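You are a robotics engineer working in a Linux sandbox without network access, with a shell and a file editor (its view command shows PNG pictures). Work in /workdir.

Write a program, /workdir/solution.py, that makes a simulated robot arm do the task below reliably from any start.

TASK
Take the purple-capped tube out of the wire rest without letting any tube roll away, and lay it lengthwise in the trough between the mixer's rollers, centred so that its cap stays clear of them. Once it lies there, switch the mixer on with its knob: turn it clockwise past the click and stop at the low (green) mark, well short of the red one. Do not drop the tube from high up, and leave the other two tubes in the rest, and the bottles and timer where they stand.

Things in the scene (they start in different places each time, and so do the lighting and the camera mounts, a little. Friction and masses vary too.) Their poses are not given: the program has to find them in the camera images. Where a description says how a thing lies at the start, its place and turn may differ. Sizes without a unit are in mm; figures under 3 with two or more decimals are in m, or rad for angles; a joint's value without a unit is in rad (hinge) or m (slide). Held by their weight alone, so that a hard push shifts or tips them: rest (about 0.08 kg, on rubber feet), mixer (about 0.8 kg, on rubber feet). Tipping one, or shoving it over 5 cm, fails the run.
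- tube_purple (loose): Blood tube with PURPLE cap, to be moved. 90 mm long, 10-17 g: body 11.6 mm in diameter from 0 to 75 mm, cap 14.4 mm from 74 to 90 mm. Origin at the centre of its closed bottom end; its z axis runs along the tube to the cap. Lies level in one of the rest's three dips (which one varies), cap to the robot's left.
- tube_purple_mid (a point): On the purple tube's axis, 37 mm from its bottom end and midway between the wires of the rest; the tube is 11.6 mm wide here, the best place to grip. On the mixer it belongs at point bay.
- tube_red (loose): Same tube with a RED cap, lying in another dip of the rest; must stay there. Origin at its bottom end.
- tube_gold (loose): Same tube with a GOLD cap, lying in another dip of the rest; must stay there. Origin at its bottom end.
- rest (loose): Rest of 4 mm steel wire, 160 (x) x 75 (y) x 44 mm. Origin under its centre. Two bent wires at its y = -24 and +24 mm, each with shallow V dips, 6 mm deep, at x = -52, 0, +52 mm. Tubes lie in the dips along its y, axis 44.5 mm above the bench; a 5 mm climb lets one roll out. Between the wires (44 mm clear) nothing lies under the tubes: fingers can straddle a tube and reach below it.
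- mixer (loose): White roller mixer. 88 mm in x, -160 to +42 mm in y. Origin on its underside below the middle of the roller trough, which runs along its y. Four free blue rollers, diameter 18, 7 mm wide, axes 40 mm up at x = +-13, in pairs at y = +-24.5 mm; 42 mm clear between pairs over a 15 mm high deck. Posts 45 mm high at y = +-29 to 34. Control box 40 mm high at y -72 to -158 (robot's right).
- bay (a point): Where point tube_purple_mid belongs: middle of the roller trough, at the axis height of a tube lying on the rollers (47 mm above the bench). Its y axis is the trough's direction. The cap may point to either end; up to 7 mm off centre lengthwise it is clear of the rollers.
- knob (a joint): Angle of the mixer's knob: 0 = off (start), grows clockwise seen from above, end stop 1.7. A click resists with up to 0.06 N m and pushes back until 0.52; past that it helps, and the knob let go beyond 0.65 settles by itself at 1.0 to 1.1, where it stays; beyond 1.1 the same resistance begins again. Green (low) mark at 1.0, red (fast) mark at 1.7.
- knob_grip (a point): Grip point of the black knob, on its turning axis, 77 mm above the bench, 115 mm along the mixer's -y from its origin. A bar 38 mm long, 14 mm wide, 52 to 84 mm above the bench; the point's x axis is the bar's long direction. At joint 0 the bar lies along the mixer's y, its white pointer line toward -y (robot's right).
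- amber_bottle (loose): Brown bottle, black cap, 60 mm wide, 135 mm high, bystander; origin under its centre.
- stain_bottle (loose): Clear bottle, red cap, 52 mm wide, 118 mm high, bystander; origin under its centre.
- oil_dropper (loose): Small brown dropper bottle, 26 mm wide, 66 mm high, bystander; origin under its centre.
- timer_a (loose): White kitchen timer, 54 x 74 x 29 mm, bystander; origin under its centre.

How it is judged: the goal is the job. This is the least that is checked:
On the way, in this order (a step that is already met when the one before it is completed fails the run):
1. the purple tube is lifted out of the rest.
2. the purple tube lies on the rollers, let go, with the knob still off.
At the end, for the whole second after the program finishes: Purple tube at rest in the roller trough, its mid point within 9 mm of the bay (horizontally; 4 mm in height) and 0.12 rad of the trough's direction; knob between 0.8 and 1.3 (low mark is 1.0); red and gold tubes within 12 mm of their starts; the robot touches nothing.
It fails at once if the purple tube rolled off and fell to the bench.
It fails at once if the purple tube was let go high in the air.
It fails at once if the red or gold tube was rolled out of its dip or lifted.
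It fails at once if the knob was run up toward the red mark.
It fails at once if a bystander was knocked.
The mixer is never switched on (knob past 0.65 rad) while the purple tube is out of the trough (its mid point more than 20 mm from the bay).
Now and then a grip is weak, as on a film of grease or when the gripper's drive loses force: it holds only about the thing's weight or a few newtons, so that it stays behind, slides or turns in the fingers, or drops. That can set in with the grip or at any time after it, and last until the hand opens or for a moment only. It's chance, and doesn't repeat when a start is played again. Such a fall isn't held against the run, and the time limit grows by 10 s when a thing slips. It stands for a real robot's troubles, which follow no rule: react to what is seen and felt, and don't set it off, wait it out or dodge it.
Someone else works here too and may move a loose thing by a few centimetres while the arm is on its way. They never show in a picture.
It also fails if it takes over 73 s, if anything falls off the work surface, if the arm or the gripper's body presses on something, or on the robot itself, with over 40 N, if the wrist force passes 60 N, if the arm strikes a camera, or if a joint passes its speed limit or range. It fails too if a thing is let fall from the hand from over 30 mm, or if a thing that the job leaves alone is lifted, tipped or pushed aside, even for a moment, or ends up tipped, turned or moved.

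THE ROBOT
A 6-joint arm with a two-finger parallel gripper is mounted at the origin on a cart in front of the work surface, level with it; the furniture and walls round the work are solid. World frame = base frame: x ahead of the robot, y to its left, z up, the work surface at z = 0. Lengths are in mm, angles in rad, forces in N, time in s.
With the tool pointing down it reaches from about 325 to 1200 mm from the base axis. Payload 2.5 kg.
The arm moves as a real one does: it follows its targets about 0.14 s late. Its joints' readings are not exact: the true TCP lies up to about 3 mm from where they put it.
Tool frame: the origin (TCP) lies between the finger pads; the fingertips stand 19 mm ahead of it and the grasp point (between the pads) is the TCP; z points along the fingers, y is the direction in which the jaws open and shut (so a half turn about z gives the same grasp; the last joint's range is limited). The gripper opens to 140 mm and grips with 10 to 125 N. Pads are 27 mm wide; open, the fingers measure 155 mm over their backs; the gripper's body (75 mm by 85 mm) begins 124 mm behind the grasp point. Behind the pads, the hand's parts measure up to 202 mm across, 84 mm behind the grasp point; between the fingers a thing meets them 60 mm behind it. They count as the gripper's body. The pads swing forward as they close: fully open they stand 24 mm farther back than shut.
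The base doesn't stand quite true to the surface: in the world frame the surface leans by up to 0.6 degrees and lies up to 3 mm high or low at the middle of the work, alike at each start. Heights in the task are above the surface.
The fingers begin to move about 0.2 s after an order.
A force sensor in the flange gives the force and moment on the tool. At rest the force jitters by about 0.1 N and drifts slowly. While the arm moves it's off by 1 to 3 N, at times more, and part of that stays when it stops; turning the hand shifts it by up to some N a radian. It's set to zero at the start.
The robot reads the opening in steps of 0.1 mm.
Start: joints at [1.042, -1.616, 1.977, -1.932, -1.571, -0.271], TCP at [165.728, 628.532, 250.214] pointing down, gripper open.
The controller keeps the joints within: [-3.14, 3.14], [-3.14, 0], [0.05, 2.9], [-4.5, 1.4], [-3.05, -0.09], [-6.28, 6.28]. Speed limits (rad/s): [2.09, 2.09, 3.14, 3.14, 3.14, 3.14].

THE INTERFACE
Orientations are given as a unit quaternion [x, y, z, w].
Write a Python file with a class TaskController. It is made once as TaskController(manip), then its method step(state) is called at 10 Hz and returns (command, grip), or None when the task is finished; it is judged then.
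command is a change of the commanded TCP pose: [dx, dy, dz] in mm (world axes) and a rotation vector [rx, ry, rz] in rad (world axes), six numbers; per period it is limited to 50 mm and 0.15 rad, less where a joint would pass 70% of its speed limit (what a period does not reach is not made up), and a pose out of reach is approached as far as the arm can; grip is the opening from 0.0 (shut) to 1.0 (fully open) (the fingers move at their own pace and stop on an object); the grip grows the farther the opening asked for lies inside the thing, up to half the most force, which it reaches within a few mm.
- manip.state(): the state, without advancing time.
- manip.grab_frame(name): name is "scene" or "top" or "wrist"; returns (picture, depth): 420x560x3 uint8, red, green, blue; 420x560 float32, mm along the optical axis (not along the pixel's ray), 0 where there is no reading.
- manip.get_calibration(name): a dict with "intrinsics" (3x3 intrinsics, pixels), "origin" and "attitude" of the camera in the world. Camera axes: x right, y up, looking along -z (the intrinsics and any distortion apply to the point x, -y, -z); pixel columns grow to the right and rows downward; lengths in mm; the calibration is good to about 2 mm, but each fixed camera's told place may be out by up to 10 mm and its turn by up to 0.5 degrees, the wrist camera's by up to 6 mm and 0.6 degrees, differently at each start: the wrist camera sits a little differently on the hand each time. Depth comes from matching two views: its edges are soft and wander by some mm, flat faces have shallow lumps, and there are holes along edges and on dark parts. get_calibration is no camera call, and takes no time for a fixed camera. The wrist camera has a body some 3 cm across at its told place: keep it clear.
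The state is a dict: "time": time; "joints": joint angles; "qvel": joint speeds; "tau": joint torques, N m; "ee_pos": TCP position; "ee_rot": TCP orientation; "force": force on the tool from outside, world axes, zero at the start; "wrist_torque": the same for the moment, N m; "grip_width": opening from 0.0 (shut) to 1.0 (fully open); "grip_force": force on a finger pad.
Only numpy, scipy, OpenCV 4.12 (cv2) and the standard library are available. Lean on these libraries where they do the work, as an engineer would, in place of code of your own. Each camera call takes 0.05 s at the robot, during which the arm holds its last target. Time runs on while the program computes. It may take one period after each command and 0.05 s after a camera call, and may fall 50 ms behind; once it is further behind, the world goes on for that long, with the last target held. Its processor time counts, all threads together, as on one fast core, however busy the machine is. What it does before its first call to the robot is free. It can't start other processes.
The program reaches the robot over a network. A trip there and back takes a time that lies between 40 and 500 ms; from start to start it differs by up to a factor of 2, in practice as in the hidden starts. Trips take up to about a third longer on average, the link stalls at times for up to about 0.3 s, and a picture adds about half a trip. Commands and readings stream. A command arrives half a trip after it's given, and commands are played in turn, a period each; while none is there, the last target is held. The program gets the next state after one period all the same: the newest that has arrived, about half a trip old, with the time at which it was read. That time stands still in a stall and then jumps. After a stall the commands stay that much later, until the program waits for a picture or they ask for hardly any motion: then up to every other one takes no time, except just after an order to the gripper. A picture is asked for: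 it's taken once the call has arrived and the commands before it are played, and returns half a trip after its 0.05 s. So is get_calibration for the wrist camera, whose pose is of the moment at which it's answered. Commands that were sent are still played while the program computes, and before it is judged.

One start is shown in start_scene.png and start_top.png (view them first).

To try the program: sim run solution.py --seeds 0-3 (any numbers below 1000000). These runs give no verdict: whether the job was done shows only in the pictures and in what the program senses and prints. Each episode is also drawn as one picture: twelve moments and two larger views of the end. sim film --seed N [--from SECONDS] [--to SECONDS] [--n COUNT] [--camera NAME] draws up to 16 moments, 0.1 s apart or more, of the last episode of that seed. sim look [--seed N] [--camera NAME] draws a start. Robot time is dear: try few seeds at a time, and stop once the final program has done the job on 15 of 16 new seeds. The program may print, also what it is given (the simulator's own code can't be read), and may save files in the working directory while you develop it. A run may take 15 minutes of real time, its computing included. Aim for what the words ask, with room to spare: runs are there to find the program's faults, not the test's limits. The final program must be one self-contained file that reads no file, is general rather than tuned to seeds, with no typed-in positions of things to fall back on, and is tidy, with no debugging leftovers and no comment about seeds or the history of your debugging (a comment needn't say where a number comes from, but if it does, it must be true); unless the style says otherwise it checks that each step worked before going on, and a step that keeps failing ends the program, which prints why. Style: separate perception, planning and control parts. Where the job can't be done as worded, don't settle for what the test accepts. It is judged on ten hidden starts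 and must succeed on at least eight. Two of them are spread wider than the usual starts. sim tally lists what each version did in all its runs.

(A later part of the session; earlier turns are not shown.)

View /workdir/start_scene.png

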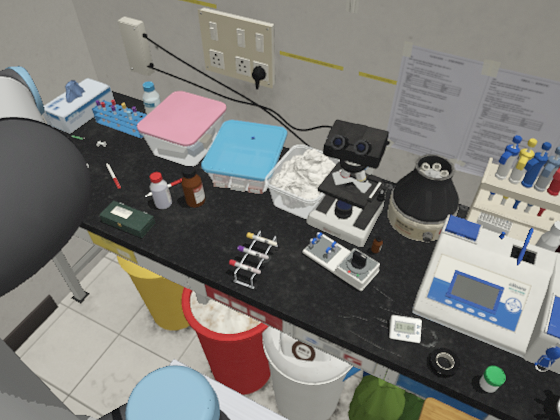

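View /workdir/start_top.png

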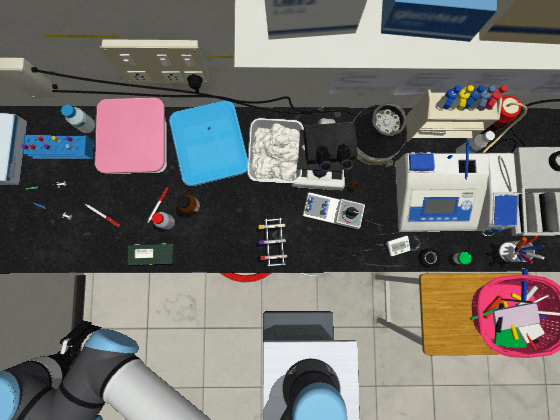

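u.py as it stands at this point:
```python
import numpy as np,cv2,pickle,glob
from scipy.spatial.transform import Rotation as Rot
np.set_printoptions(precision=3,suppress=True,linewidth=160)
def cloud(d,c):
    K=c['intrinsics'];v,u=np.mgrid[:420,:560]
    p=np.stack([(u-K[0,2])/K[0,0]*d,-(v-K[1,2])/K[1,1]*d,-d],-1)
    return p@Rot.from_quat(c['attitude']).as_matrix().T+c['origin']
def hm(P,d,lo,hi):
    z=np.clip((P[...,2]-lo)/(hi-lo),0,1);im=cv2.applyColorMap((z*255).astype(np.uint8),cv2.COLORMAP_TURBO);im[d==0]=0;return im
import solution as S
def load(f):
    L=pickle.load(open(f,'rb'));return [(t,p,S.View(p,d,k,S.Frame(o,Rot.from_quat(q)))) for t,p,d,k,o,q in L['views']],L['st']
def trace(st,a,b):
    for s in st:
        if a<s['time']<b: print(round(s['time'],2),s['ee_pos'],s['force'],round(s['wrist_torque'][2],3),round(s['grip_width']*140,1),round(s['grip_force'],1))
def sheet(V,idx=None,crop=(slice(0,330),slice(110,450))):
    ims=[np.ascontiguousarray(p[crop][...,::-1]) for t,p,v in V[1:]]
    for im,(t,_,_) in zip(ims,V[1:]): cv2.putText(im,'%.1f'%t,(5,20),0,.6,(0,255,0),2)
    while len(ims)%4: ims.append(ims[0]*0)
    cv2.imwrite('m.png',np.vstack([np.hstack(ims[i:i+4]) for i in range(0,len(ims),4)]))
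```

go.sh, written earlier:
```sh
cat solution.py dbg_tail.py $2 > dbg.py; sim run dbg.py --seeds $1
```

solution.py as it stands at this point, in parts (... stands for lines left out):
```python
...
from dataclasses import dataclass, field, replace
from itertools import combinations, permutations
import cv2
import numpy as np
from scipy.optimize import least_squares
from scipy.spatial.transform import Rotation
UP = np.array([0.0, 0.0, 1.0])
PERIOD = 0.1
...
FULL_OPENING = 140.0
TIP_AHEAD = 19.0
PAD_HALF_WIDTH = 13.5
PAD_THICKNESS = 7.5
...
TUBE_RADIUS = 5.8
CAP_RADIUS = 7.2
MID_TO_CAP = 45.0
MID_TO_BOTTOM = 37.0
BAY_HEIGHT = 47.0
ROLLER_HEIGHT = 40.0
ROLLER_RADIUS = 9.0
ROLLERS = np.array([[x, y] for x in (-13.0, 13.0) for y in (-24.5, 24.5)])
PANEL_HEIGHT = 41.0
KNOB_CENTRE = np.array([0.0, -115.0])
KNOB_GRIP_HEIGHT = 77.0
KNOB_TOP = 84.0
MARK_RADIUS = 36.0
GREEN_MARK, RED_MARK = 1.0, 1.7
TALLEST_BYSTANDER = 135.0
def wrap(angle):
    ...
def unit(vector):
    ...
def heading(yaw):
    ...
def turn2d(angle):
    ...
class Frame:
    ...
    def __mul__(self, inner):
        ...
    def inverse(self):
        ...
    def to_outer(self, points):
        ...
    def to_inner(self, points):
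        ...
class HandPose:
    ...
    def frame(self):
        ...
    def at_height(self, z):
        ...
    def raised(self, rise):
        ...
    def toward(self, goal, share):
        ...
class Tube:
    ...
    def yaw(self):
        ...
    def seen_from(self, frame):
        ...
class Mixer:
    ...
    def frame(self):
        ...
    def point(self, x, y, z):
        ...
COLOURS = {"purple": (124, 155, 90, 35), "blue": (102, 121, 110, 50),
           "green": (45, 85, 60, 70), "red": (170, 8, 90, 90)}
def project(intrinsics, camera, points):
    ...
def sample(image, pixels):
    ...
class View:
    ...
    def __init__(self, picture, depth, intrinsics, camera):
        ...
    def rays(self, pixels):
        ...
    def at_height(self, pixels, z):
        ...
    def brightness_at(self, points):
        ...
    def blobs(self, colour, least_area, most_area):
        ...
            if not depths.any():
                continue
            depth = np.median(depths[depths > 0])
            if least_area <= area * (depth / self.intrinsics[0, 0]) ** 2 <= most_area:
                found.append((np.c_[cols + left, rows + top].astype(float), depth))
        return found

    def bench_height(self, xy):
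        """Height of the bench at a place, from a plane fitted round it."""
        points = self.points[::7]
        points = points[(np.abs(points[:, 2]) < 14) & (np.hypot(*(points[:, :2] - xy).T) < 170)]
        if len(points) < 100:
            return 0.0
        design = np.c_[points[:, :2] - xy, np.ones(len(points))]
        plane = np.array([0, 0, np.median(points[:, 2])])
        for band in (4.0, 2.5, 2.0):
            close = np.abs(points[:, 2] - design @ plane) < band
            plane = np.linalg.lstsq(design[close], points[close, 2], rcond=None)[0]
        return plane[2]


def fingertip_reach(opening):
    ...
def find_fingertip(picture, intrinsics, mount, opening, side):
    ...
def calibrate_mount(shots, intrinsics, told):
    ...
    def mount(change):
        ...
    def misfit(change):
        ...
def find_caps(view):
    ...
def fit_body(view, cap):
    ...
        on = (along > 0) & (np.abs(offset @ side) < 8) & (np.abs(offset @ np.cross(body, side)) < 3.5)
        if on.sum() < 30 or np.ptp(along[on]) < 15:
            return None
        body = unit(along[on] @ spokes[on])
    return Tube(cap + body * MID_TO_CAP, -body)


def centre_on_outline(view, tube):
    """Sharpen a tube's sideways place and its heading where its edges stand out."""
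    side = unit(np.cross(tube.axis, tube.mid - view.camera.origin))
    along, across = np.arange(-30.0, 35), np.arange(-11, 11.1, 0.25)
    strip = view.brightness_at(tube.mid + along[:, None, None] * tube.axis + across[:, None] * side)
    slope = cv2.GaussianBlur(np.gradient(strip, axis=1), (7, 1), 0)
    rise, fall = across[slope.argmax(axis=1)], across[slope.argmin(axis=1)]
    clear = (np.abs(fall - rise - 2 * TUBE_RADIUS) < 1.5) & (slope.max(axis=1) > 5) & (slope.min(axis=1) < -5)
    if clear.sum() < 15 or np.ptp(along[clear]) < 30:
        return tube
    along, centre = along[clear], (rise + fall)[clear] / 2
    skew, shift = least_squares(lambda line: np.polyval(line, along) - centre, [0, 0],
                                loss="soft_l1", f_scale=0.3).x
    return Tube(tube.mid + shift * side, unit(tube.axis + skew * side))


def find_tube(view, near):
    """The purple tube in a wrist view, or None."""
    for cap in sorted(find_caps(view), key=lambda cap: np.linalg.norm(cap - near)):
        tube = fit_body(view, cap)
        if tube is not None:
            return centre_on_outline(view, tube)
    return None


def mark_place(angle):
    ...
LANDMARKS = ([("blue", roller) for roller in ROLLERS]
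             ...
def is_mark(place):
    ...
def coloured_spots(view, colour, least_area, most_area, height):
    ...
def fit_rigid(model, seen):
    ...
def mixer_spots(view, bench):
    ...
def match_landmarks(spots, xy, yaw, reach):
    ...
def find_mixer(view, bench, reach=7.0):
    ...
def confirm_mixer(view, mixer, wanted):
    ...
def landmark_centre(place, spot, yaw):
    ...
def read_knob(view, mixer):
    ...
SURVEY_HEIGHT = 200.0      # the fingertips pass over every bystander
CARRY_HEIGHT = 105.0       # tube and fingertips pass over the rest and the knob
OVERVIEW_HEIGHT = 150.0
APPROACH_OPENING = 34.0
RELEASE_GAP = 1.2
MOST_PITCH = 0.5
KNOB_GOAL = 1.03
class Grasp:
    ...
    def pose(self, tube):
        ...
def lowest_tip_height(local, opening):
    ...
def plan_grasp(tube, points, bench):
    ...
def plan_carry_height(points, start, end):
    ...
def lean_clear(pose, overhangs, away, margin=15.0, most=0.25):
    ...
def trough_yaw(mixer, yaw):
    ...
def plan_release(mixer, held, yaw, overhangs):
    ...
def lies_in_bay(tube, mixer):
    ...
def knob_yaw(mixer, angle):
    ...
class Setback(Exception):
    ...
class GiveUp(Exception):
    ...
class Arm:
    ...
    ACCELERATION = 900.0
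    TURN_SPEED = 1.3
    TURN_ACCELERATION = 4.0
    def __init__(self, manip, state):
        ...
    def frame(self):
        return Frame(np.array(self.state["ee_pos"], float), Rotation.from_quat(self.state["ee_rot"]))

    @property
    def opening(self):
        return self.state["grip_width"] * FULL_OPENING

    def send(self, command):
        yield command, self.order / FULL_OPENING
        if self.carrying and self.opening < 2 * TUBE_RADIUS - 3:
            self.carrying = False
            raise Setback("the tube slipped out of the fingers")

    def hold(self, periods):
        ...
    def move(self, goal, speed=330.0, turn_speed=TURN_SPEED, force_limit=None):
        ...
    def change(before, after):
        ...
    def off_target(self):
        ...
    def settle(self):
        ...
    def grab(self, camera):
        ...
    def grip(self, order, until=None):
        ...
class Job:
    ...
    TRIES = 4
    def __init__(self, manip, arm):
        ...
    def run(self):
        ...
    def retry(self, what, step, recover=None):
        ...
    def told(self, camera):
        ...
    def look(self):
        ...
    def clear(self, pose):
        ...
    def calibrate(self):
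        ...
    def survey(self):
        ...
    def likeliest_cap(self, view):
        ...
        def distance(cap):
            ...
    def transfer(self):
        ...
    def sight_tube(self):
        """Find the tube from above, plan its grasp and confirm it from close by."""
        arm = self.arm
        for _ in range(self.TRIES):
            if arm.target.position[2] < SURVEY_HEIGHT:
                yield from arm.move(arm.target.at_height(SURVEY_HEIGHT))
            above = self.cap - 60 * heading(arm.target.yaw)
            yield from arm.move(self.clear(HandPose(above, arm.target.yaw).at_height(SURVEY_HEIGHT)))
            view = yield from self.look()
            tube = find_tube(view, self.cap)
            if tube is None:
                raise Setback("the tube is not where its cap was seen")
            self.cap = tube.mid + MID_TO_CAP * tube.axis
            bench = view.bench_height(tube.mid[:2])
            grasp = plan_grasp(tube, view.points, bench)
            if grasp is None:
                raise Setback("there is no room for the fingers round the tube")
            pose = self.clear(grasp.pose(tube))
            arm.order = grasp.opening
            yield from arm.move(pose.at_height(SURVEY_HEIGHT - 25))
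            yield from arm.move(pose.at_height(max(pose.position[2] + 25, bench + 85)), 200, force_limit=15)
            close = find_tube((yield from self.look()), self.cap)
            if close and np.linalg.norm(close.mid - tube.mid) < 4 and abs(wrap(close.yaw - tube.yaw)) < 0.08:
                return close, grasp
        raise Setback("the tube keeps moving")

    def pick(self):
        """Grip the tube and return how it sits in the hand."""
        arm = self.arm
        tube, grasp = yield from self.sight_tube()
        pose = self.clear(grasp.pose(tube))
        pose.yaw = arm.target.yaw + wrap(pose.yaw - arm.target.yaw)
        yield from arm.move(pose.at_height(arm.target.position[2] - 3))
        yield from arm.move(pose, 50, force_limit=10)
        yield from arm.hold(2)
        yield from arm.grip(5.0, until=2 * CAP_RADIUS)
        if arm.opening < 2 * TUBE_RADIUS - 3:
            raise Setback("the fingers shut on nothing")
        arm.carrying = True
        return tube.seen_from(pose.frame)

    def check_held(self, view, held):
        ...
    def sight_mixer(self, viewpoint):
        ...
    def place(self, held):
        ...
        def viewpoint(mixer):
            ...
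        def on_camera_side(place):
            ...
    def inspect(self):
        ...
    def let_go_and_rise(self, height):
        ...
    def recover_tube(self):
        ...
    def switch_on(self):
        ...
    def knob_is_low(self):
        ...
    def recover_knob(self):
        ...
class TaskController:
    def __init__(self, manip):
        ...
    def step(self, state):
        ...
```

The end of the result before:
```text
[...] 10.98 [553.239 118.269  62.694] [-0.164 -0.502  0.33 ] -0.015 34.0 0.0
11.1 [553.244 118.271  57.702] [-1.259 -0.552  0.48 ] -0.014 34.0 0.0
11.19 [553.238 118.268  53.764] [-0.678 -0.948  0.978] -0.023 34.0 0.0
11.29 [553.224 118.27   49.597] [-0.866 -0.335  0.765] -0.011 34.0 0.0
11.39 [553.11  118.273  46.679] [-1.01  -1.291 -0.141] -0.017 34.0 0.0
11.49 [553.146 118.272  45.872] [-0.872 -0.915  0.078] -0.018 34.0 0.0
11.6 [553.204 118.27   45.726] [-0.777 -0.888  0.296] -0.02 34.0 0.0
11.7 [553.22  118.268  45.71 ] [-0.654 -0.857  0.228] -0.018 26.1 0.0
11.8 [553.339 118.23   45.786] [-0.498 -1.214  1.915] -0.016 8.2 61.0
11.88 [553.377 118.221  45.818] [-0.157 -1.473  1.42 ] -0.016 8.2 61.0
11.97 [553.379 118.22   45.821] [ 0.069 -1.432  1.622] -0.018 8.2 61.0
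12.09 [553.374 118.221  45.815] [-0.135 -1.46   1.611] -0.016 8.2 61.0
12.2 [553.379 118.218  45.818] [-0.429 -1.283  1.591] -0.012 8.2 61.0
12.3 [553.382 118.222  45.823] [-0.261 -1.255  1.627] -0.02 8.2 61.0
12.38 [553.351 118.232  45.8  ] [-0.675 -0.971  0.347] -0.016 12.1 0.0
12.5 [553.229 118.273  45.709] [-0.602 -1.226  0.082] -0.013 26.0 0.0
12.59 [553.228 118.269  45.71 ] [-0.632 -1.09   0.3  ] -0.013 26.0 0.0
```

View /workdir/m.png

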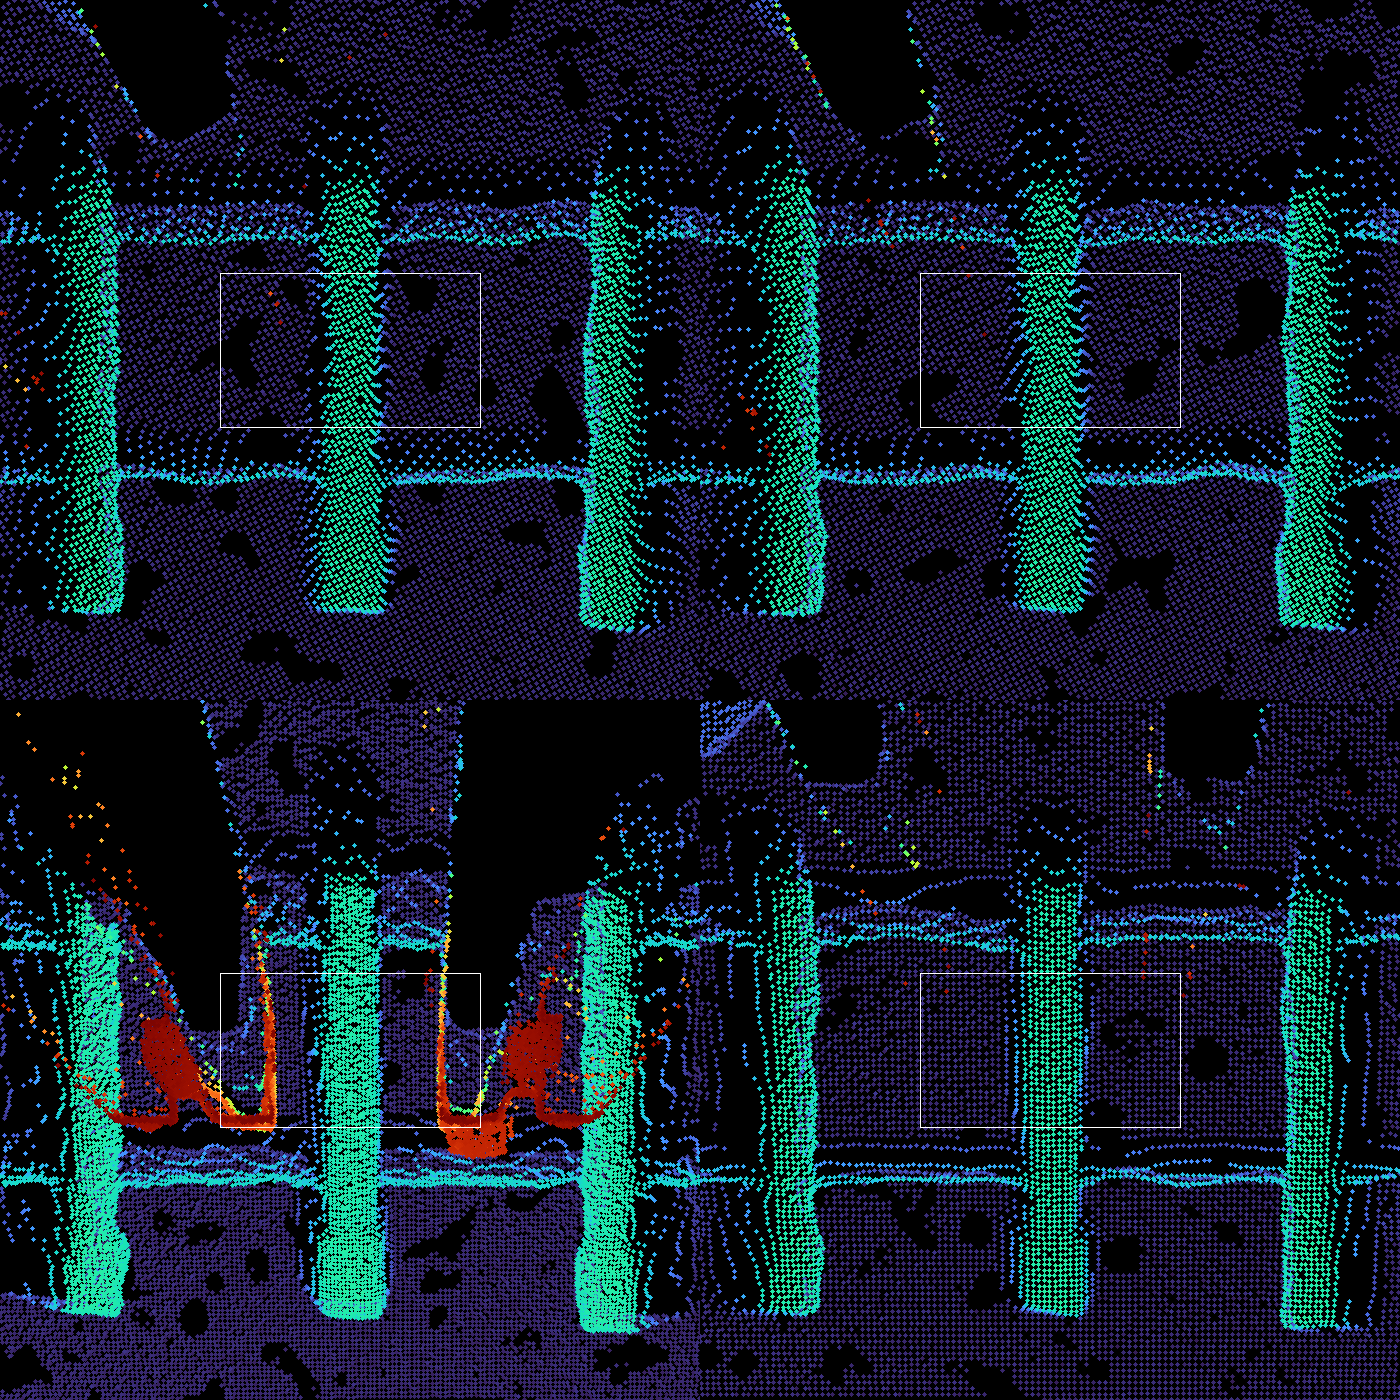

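```bash
cd /workdir; python3 - <<'E'
s=open('solution.py').read()
def rep(a,b):
    global s
    assert s.count(a)==1,a
    s=s.replace(a,b)
rep('''    def bench_height(self''','''    def solid_points(self):
        """The wrist view's points without the hand and the stray readings along steep edges."""
        seen = self.depth > 0
        hand = cv2.dilate((seen & (self.depth < 240)).astype(np.uint8), np.ones((13, 13)))
        step = (cv2.dilate(self.depth, np.ones((3, 3)))
                - cv2.erode(np.where(seen, self.depth, np.inf), np.ones((3, 3))))
        return self.cloud[seen & (hand == 0) & (step < 30)]

    def bench_height(self''')
rep("plan_grasp(tube, view.points, bench)","plan_grasp(tube, view.solid_points(), bench)")
rep('''def find_tube(''','''def level_on_ridge(view, tube):
    """Sharpen a tube's height and slope on the depth along its ridge, away from the soft edges."""
    side = unit(np.cross(tube.axis, tube.mid - view.camera.origin))
    normal = np.cross(tube.axis, side)
    along, across, height = ((view.points - tube.mid) @ np.array([tube.axis, side, normal]).T).T
    height = height - np.where(along > MID_TO_CAP - 8, CAP_RADIUS, TUBE_RADIUS)
    ridge = (np.abs(across) < 2) & (np.abs(height) < 3.5) & (along > 6 - MID_TO_BOTTOM) & (along < MID_TO_CAP + 3)
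    if ridge.sum() < 20 or np.ptp(along[ridge]) < 25:
        return tube
    slope, lift = fit_line(along[ridge], height[ridge])
    return Tube(tube.mid + lift * normal, unit(tube.axis + slope * normal))


def find_tube(''')
rep("return centre_on_outline(view, tube)","return level_on_ridge(view, centre_on_outline(view, tube))")
rep('''    along, centre = along[clear], (rise + fall)[clear] / 2
    skew, shift = least_squares(lambda line: np.polyval(line, along) - centre, [0, 0],
                                loss="soft_l1", f_scale=0.3).x
''','''    skew, shift = fit_line(along[clear], (rise + fall)[clear] / 2)
''')
rep('''def centre_on_outline(''','''def fit_line(x, y):
    return least_squares(lambda line: np.polyval(line, x) - y, [0, 0], loss="soft_l1", f_scale=0.3).x


def centre_on_outline(''')
rep("        if self.carrying and self.opening < 2 * TUBE_RADIUS - 3:","        if self.carrying and self.is_empty:")
rep('''    def send(self''','''    @property
    def is_empty(self):
        return self.opening < self.order + 1.5 and self.state["grip_force"] < 3

    def send(self''')
rep("        if arm.opening < 2 * TUBE_RADIUS - 3:","        if arm.is_empty:")
open('solution.py','w').write(s)
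E
python3 -c "
from u import *
V,st=load('d/r_2223187.pkl')
for t,p,v in V[1:]:
  tb=S.find_tube(v,np.array([580,150,45]));b=v.bench_height(tb.mid[:2]);print(t,tb,tb.mid[2]-b,S.plan_grasp(tb,v.solid_points(),b))
"; sh go.sh 2
```

```text
5.2 Tube(mid=array([553.133, 119.264,  45.954]), axis=array([ 0.684,  0.73 , -0.002])) 44.47016104742023 Grasp(along=np.float64(0.0), rise=0.0, opening=34.0)
6.1667 Tube(mid=array([553.012, 119.318,  45.914]), axis=array([ 0.685,  0.729, -0.002])) 44.41673923456235 Grasp(along=np.float64(0.0), rise=0.0, opening=34.0)
7.1667 Tube(mid=array([553.067, 119.255,  46.079]), axis=array([ 0.683,  0.73 , -0.005])) 44.660187680909424 Grasp(along=np.float64(0.0), rise=0.0, opening=34.0)
9.425 Tube(mid=array([553.219, 118.267,  45.645]), axis=array([ 0.686,  0.728, -0.008])) 44.66095666840354 Grasp(along=np.float64(0.0), rise=0.0, opening=34.0)
14.075 Tube(mid=array([553.131, 118.712,  45.953]), axis=array([ 0.685,  0.729, -0.011])) 44.64519925540789 Grasp(along=np.float64(0.0), rise=0.0, opening=34.0)
15.125 Tube(mid=array([553.353, 118.497,  45.679]), axis=array([ 0.684,  0.729, -0.003])) 44.42897731498575 Grasp(along=np.float64(0.0), rise=0.0, opening=34.0)
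16.975 Tube(mid=array([553.1  , 118.161,  45.66 ]), axis=array([ 0.686,  0.728, -0.007])) 44.6517769944862 Grasp(along=np.float64(0.0), rise=0.0, opening=34.0)
21.4833 Tube(mid=array([553.141, 118.826,  45.864]), axis=array([ 0.686,  0.727, -0.009])) 44.50730757235199 Grasp(along=np.float64(0.0), rise=0.0, opening=34.0)
22.6083 Tube(mid=array([553.461, 118.629,  45.682]), axis=array([ 0.685,  0.729, -0.003])) 44.44476153915 Grasp(along=np.float64(0.0), rise=0.0, opening=34.0)
24.4667 Tube(mid=array([553.223, 118.296,  45.667]), axis=array([ 0.685,  0.728, -0.008])) 44.65886839549762 Grasp(along=np.float64(0.0), rise=0.0, opening=34.0)
seed 2: ran (31.14 s, 0.42 s of it while the program computed)
  peaks (forces smoothed over 0.04 s; joint_speed as a share of its limit): {'wrist_N': 9.55, 'joint_speed': 0.56}; upsets: ['mixer was moved 19 mm at 7.0 s']
  printed:
    1.5 calibrate_mount [ 6.17 -1.2  -0.78]
    1.5 find_mixer (array([521.01,  -9.06]), 0.104, 0.0)
    5.1 find_tube [553.12 119.26  46.07] [ 0.68  0.73 -0.01] inhand [ 14.54 -35.55 153.92] [0.88 0.47 0.01]
    5.1 plan_grasp Grasp(along=np.float64(0.0), rise=0.0, opening=34.0)
    7.5 find_tube [553.27 118.28  45.6 ] [ 0.68  0.73 -0.01] inhand [-0.61  0.79 40.9 ] [1.   0.   0.01]
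    9.9 plan_carry_height 105.0
    11.9 find_mixer (array([526.84, -17.09]), 0.109, 2.51)
    11.9 find_tube [526.55 -59.33 105.05] [-0.11  0.99 -0.01] inhand [-0.58  0.29  0.24] [ 1.   -0.01  0.01]
    11.9 plan_release HandPose(position=array([526.84, -17.09,  50.71]), yaw=np.float64(1.6799410610122283), tilt=array([0.01, 0.  , 0.  ]))
    13.6 find_tube [527.07 -17.41  78.53] [-0.12  0.99 -0.  ] inhand [-0.34  0.21  0.18] [ 1.   -0.01  0.01]
    13.6 confirm_mixer (array([526.78, -17.63]), 0.109, 2.51)
    13.6 plan_release HandPose(position=array([526.78, -17.63,  50.71]), yaw=np.float64(1.6799410610122283), tilt=array([0.01, 0.  , 0.  ]))
    20.4 find_mixer (array([526.04, -18.3 ]), 0.11, 2.26)
    20.4 find_tube [526.34 -18.59  49.43] [-0.1   0.99  0.  ] inhand [ 25.91   0.54 103.08] [-1.   -0.01 -0.  ]
    20.4 lies_in_bay (np.True_, Tube(mid=array([ 0.27, -0.32, 47.16]), axis=array([0.01, 1.  , 0.  ])))
    20.4 read_knob -0.010964829631518073
    22.0 confirm_mixer (array([526.71, -18.06]), 0.11, 2.26)
    29.2 find_mixer (array([526.11, -18.3 ]), 0.106, 2.24)
    29.2 find_tube [526.3  -18.64  49.28] [-0.1   0.99 -0.  ] inhand [ 25.53   0.47 102.98] [-1.   -0.01  0.  ]
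    29.2 lies_in_bay (np.True_, Tube(mid=array([ 0.16, -0.36, 47.05]), axis=array([ 0.,  1., -0.])))
    29.2 read_knob 1.0158076073829019
    Done: the tube lies on the rollers and the knob is at 1.02 rad.
    /workdir/d/r_2224369.pkl
seed 2 drawn, picture: /workdir/pics/film_5_2.png
1 run
```

View /workdir/pics/film_5_2.png

```bash
cd /workdir; python3 -c "
from u import *
V,st=load('d/r_2224369.pkl');trace(st,15,17);print();trace(st,23.8,27.6);sheet(V)"; sh go.sh 19
```

View /workdir/m.png

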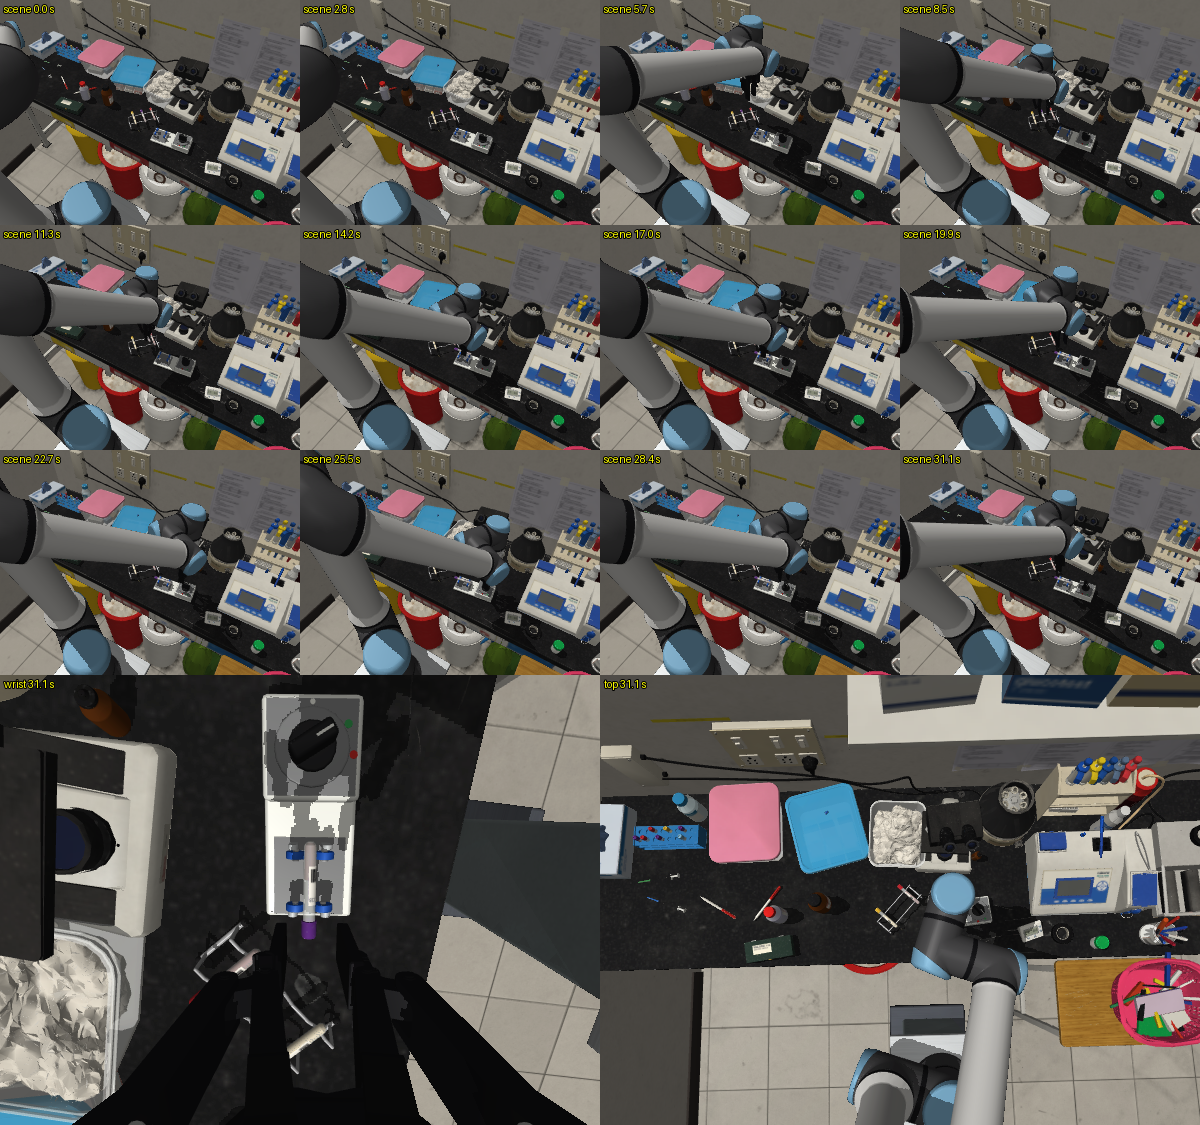

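```text
15.08 [526.774 -17.621  60.951] [-0.384  0.756  0.362] 0.009 8.2 61.0
15.19 [526.783 -17.624  58.688] [-0.056  0.914 -0.063] 0.01 8.2 61.0
15.29 [526.788 -17.624  56.526] [-0.065  0.364  0.61 ] 0.013 8.2 61.0
15.38 [526.774 -17.625  54.53 ] [0.098 0.902 0.248] 0.006 8.2 61.0
15.48 [526.777 -17.623  52.675] [-0.059  0.258  1.19 ] 0.007 8.2 61.0
15.59 [526.717 -17.605  51.143] [-0.022  0.557  0.443] 0.011 8.2 61.0
15.69 [526.739 -17.611  50.78 ] [0.163 0.733 0.371] 0.01 8.2 61.0
15.78 [526.76  -17.617  50.719] [0.145 0.663 0.454] 0.006 8.2 61.0
15.89 [526.772 -17.618  50.702] [-0.05   0.534  0.376] 0.009 8.2 61.0
15.97 [526.778 -17.621  50.701] [-0.061  0.629  0.147] 0.006 8.2 61.0
16.09 [526.779 -17.624  50.704] [0.03  0.694 0.501] 0.008 16.1 0.0
16.19 [526.788 -17.625  50.709] [0.163 0.721 0.548] 0.011 26.0 0.0
16.27 [526.792 -17.625  50.714] [0.134 0.593 0.364] 0.002 26.0 0.0
16.38 [526.791 -17.627  50.715] [-0.159  0.718  0.611] 0.006 26.0 0.0
16.49 [526.786 -17.625  50.709] [-0.011  0.663  0.341] 0.011 26.0 0.0
16.59 [526.788 -17.624  50.718] [0.285 0.56  0.55 ] 0.011 26.0 0.0
16.69 [526.662 -17.592  52.027] [-0.065  0.333 -0.613] 0.005 26.0 0.0
16.79 [526.597 -17.571  57.012] [-0.153 -0.132 -1.062] 0.006 26.0 0.0
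16.79 [526.597 -17.571  57.012] [-0.153 -0.132 -1.062] 0.006 26.0 0.0
16.98 [526.817 -17.638  72.632] [ 0.615  0.154 -0.651] 0.004 26.0 0.0

23.89 [ 539.215 -132.304   79.882] [-2.907  0.756  0.585] -0.011 34.0 0.0
23.99 [ 539.282 -132.339   79.372] [-3.127  0.851  0.389] -0.017 34.0 0.0
24.08 [ 539.315 -132.354   79.28 ] [-2.863  0.94   0.835] -0.021 34.0 0.0
24.2 [ 539.333 -132.363   79.265] [-3.123  0.817  0.912] -0.013 20.0 0.0
24.3 [ 539.466 -132.368   79.345] [-1.818  1.718  1.071] -0.176 13.4 12.9
24.39 [ 539.467 -132.37    79.349] [-1.703  1.477  0.717] -0.17 13.4 12.9
24.48 [ 539.466 -132.367   79.345] [-1.803  1.524  0.928] -0.169 13.4 12.9
24.6 [ 539.468 -132.365   79.348] [-1.884  1.488  1.041] -0.173 13.4 12.9
24.7 [ 539.472 -132.364   79.347] [-1.527  1.582  0.712] -0.161 13.4 12.8
24.8 [ 539.46  -132.368   79.343] [-1.871  1.752  0.604] 0.014 13.4 12.7
24.88 [ 539.457 -132.365   79.343] [-2.04   2.021  1.075] 0.03 13.4 12.8
25.0 [ 539.441 -132.37    79.344] [-2.336  2.922  1.076] 0.049 13.4 12.8
25.06 [ 539.433 -132.368   79.344] [-3.437  1.751  1.126] 0.064 13.4 12.8
25.2 [ 539.399 -132.374   79.338] [-2.988  2.378  1.29 ] 0.082 13.4 12.9
25.29 [ 539.372 -132.366   79.33 ] [-3.979  2.405  1.673] 0.078 13.4 13.0
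25.4 [ 539.353 -132.358   79.324] [-4.119  2.522  2.751] 0.083 13.4 13.0
25.5 [ 539.338 -132.358   79.324] [-5.631  2.423  4.01 ] 0.071 13.4 13.1
25.57 [ 539.32  -132.353   79.318] [-4.967  2.085  4.15 ] 0.051 13.4 13.1
25.69 [ 539.296 -132.341   79.312] [-5.206  2.724  5.467] 0.036 13.4 13.2
25.8 [ 539.272 -132.328   79.306] [-6.282  3.394  5.063] 0.004 13.4 13.2
25.9 [ 539.253 -132.314   79.304] [-5.825  2.91   5.034] -0.01 13.4 13.3
25.97 [ 539.241 -132.312   79.3  ] [-6.504  3.171  5.433] -0.018 13.4 13.3
26.08 [ 539.215 -132.292   79.291] [-6.941  3.619  6.952] -0.02 13.4 13.4
26.2 [ 539.201 -132.277   79.294] [-7.145  4.566  6.063] -0.018 13.4 13.4
26.3 [ 539.184 -132.26    79.287] [-7.822  4.707  6.731] 0.002 13.4 13.5
26.4 [ 539.172 -132.241   79.285] [-7.506  5.416  7.282] 0.006 13.4 13.5
26.49 [ 539.167 -132.23    79.282] [-7.611  5.256  7.566] 0.015 13.4 13.5
26.6 [ 539.159 -132.223   79.278] [-7.548  4.893  7.352] 0.022 13.4 13.5
26.69 [ 539.166 -132.225   79.283] [-7.456  4.82   7.617] 0.024 13.4 13.5
26.79 [ 539.165 -132.229   79.284] [-7.742  4.614  7.536] 0.025 13.4 13.5
26.88 [ 539.163 -132.225   79.282] [-7.627  4.496  7.695] 0.019 13.4 13.5
26.98 [ 539.323 -132.344   79.289] [-2.508  1.787  0.024] 0.018 25.7 0.0
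27.09 [ 539.333 -132.365   79.268] [-2.48   1.38   0.184] 0.018 26.0 0.0
27.18 [ 539.339 -132.366   79.268] [-2.393  1.614  0.066] 0.021 26.0 0.0
27.28 [ 539.338 -132.367   79.264] [-2.38   1.83   0.054] 0.017 26.0 0.0
27.39 [ 539.338 -132.368   79.265] [-2.601  1.729 -0.072] 0.015 26.0 0.0
27.49 [ 539.336 -132.36    79.262] [-2.2    1.706  0.204] 0.024 26.0 0.0
27.58 [ 539.251 -132.323   79.472] [-2.476  1.534 -0.938] 0.014 26.0 0.0
seed 19: ran (29.17 s, 0.49 s of it while the program computed)
  peaks (forces smoothed over 0.04 s; joint_speed as a share of its limit): {'wrist_N': 11.5, 'joint_speed': 0.4}
  printed:
    1.4 calibrate_mount [ 2.68  2.49 -0.01]
    1.4 find_mixer (array([650.69, -52.8 ]), -0.024, 0.0)
    4.3 find_tube [537.62 284.38  44.27] [ 0.33  0.94 -0.  ] inhand [ -0.83  -9.29 155.71] [1.   0.08 0.  ]
    4.3 plan_grasp Grasp(along=np.float64(0.0), rise=0.0, opening=34.0)
    6.1 find_tube [537.61 283.55  44.01] [ 0.33  0.95 -0.  ] inhand [-0.79  0.27 40.47] [ 1. -0.  0.]
    8.4 plan_carry_height 105.0
    10.9 find_mixer (array([639.9 , -63.03]), -0.08, 2.88)
    10.9 find_tube [ 649.88 -103.47  104.79] [ 0.02  1.   -0.  ] inhand [-0.68  0.39  0.26] [ 1.   -0.01  0.  ]
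    10.9 plan_release HandPose(position=array([639.9 , -63.03,  51.08]), yaw=np.float64(1.4907755679518608), tilt=array([-0.01, -0.1 ,  0.  ]))
    12.4 find_tube [640.24 -63.63  78.85] [ 0.07  1.   -0.  ] inhand [-0.57  0.39  0.25] [ 1.   -0.01  0.  ]
    12.4 confirm_mixer (array([640.26, -63.77]), -0.08, 2.88)
    12.4 plan_release HandPose(position=array([640.26, -63.77,  51.08]), yaw=np.float64(1.4907755679518608), tilt=array([-0.01, -0.1 ,  0.  ]))
    19.1 find_mixer (array([640.96, -65.22]), -0.035, 2.33)
    19.1 find_tube [640.7  -66.11  49.58] [ 0.04  1.   -0.01] inhand [ 27.31  16.84 101.91] [-1.    0.04  0.  ]
    19.1 lies_in_bay (np.True_, Tube(mid=array([-0.23, -0.9 , 47.26]), axis=array([ 0.01,  1.  , -0.01])))
    19.1 read_knob 0.002375156184889601
    20.6 confirm_mixer (array([641.04, -64.78]), -0.035, 2.33)
    27.5 find_mixer (array([640.84, -64.9 ]), -0.034, 2.4)
    27.5 find_tube [640.83 -65.54  49.54] [ 0.05  1.   -0.01] inhand [ 25.73  16.53 101.44] [-1.   -0.01  0.01]
    27.5 lies_in_bay (np.True_, Tube(mid=array([ 0.01, -0.65, 47.14]), axis=array([ 0.01,  1.  , -0.01])))
    27.5 read_knob 1.0239977564887668
    Done: the tube lies on the rollers and the knob is at 1.02 rad.
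    /workdir/d/r_2225149.pkl
seed 19 drawn, picture: /workdir/pics/film_6_19.png
1 run
```

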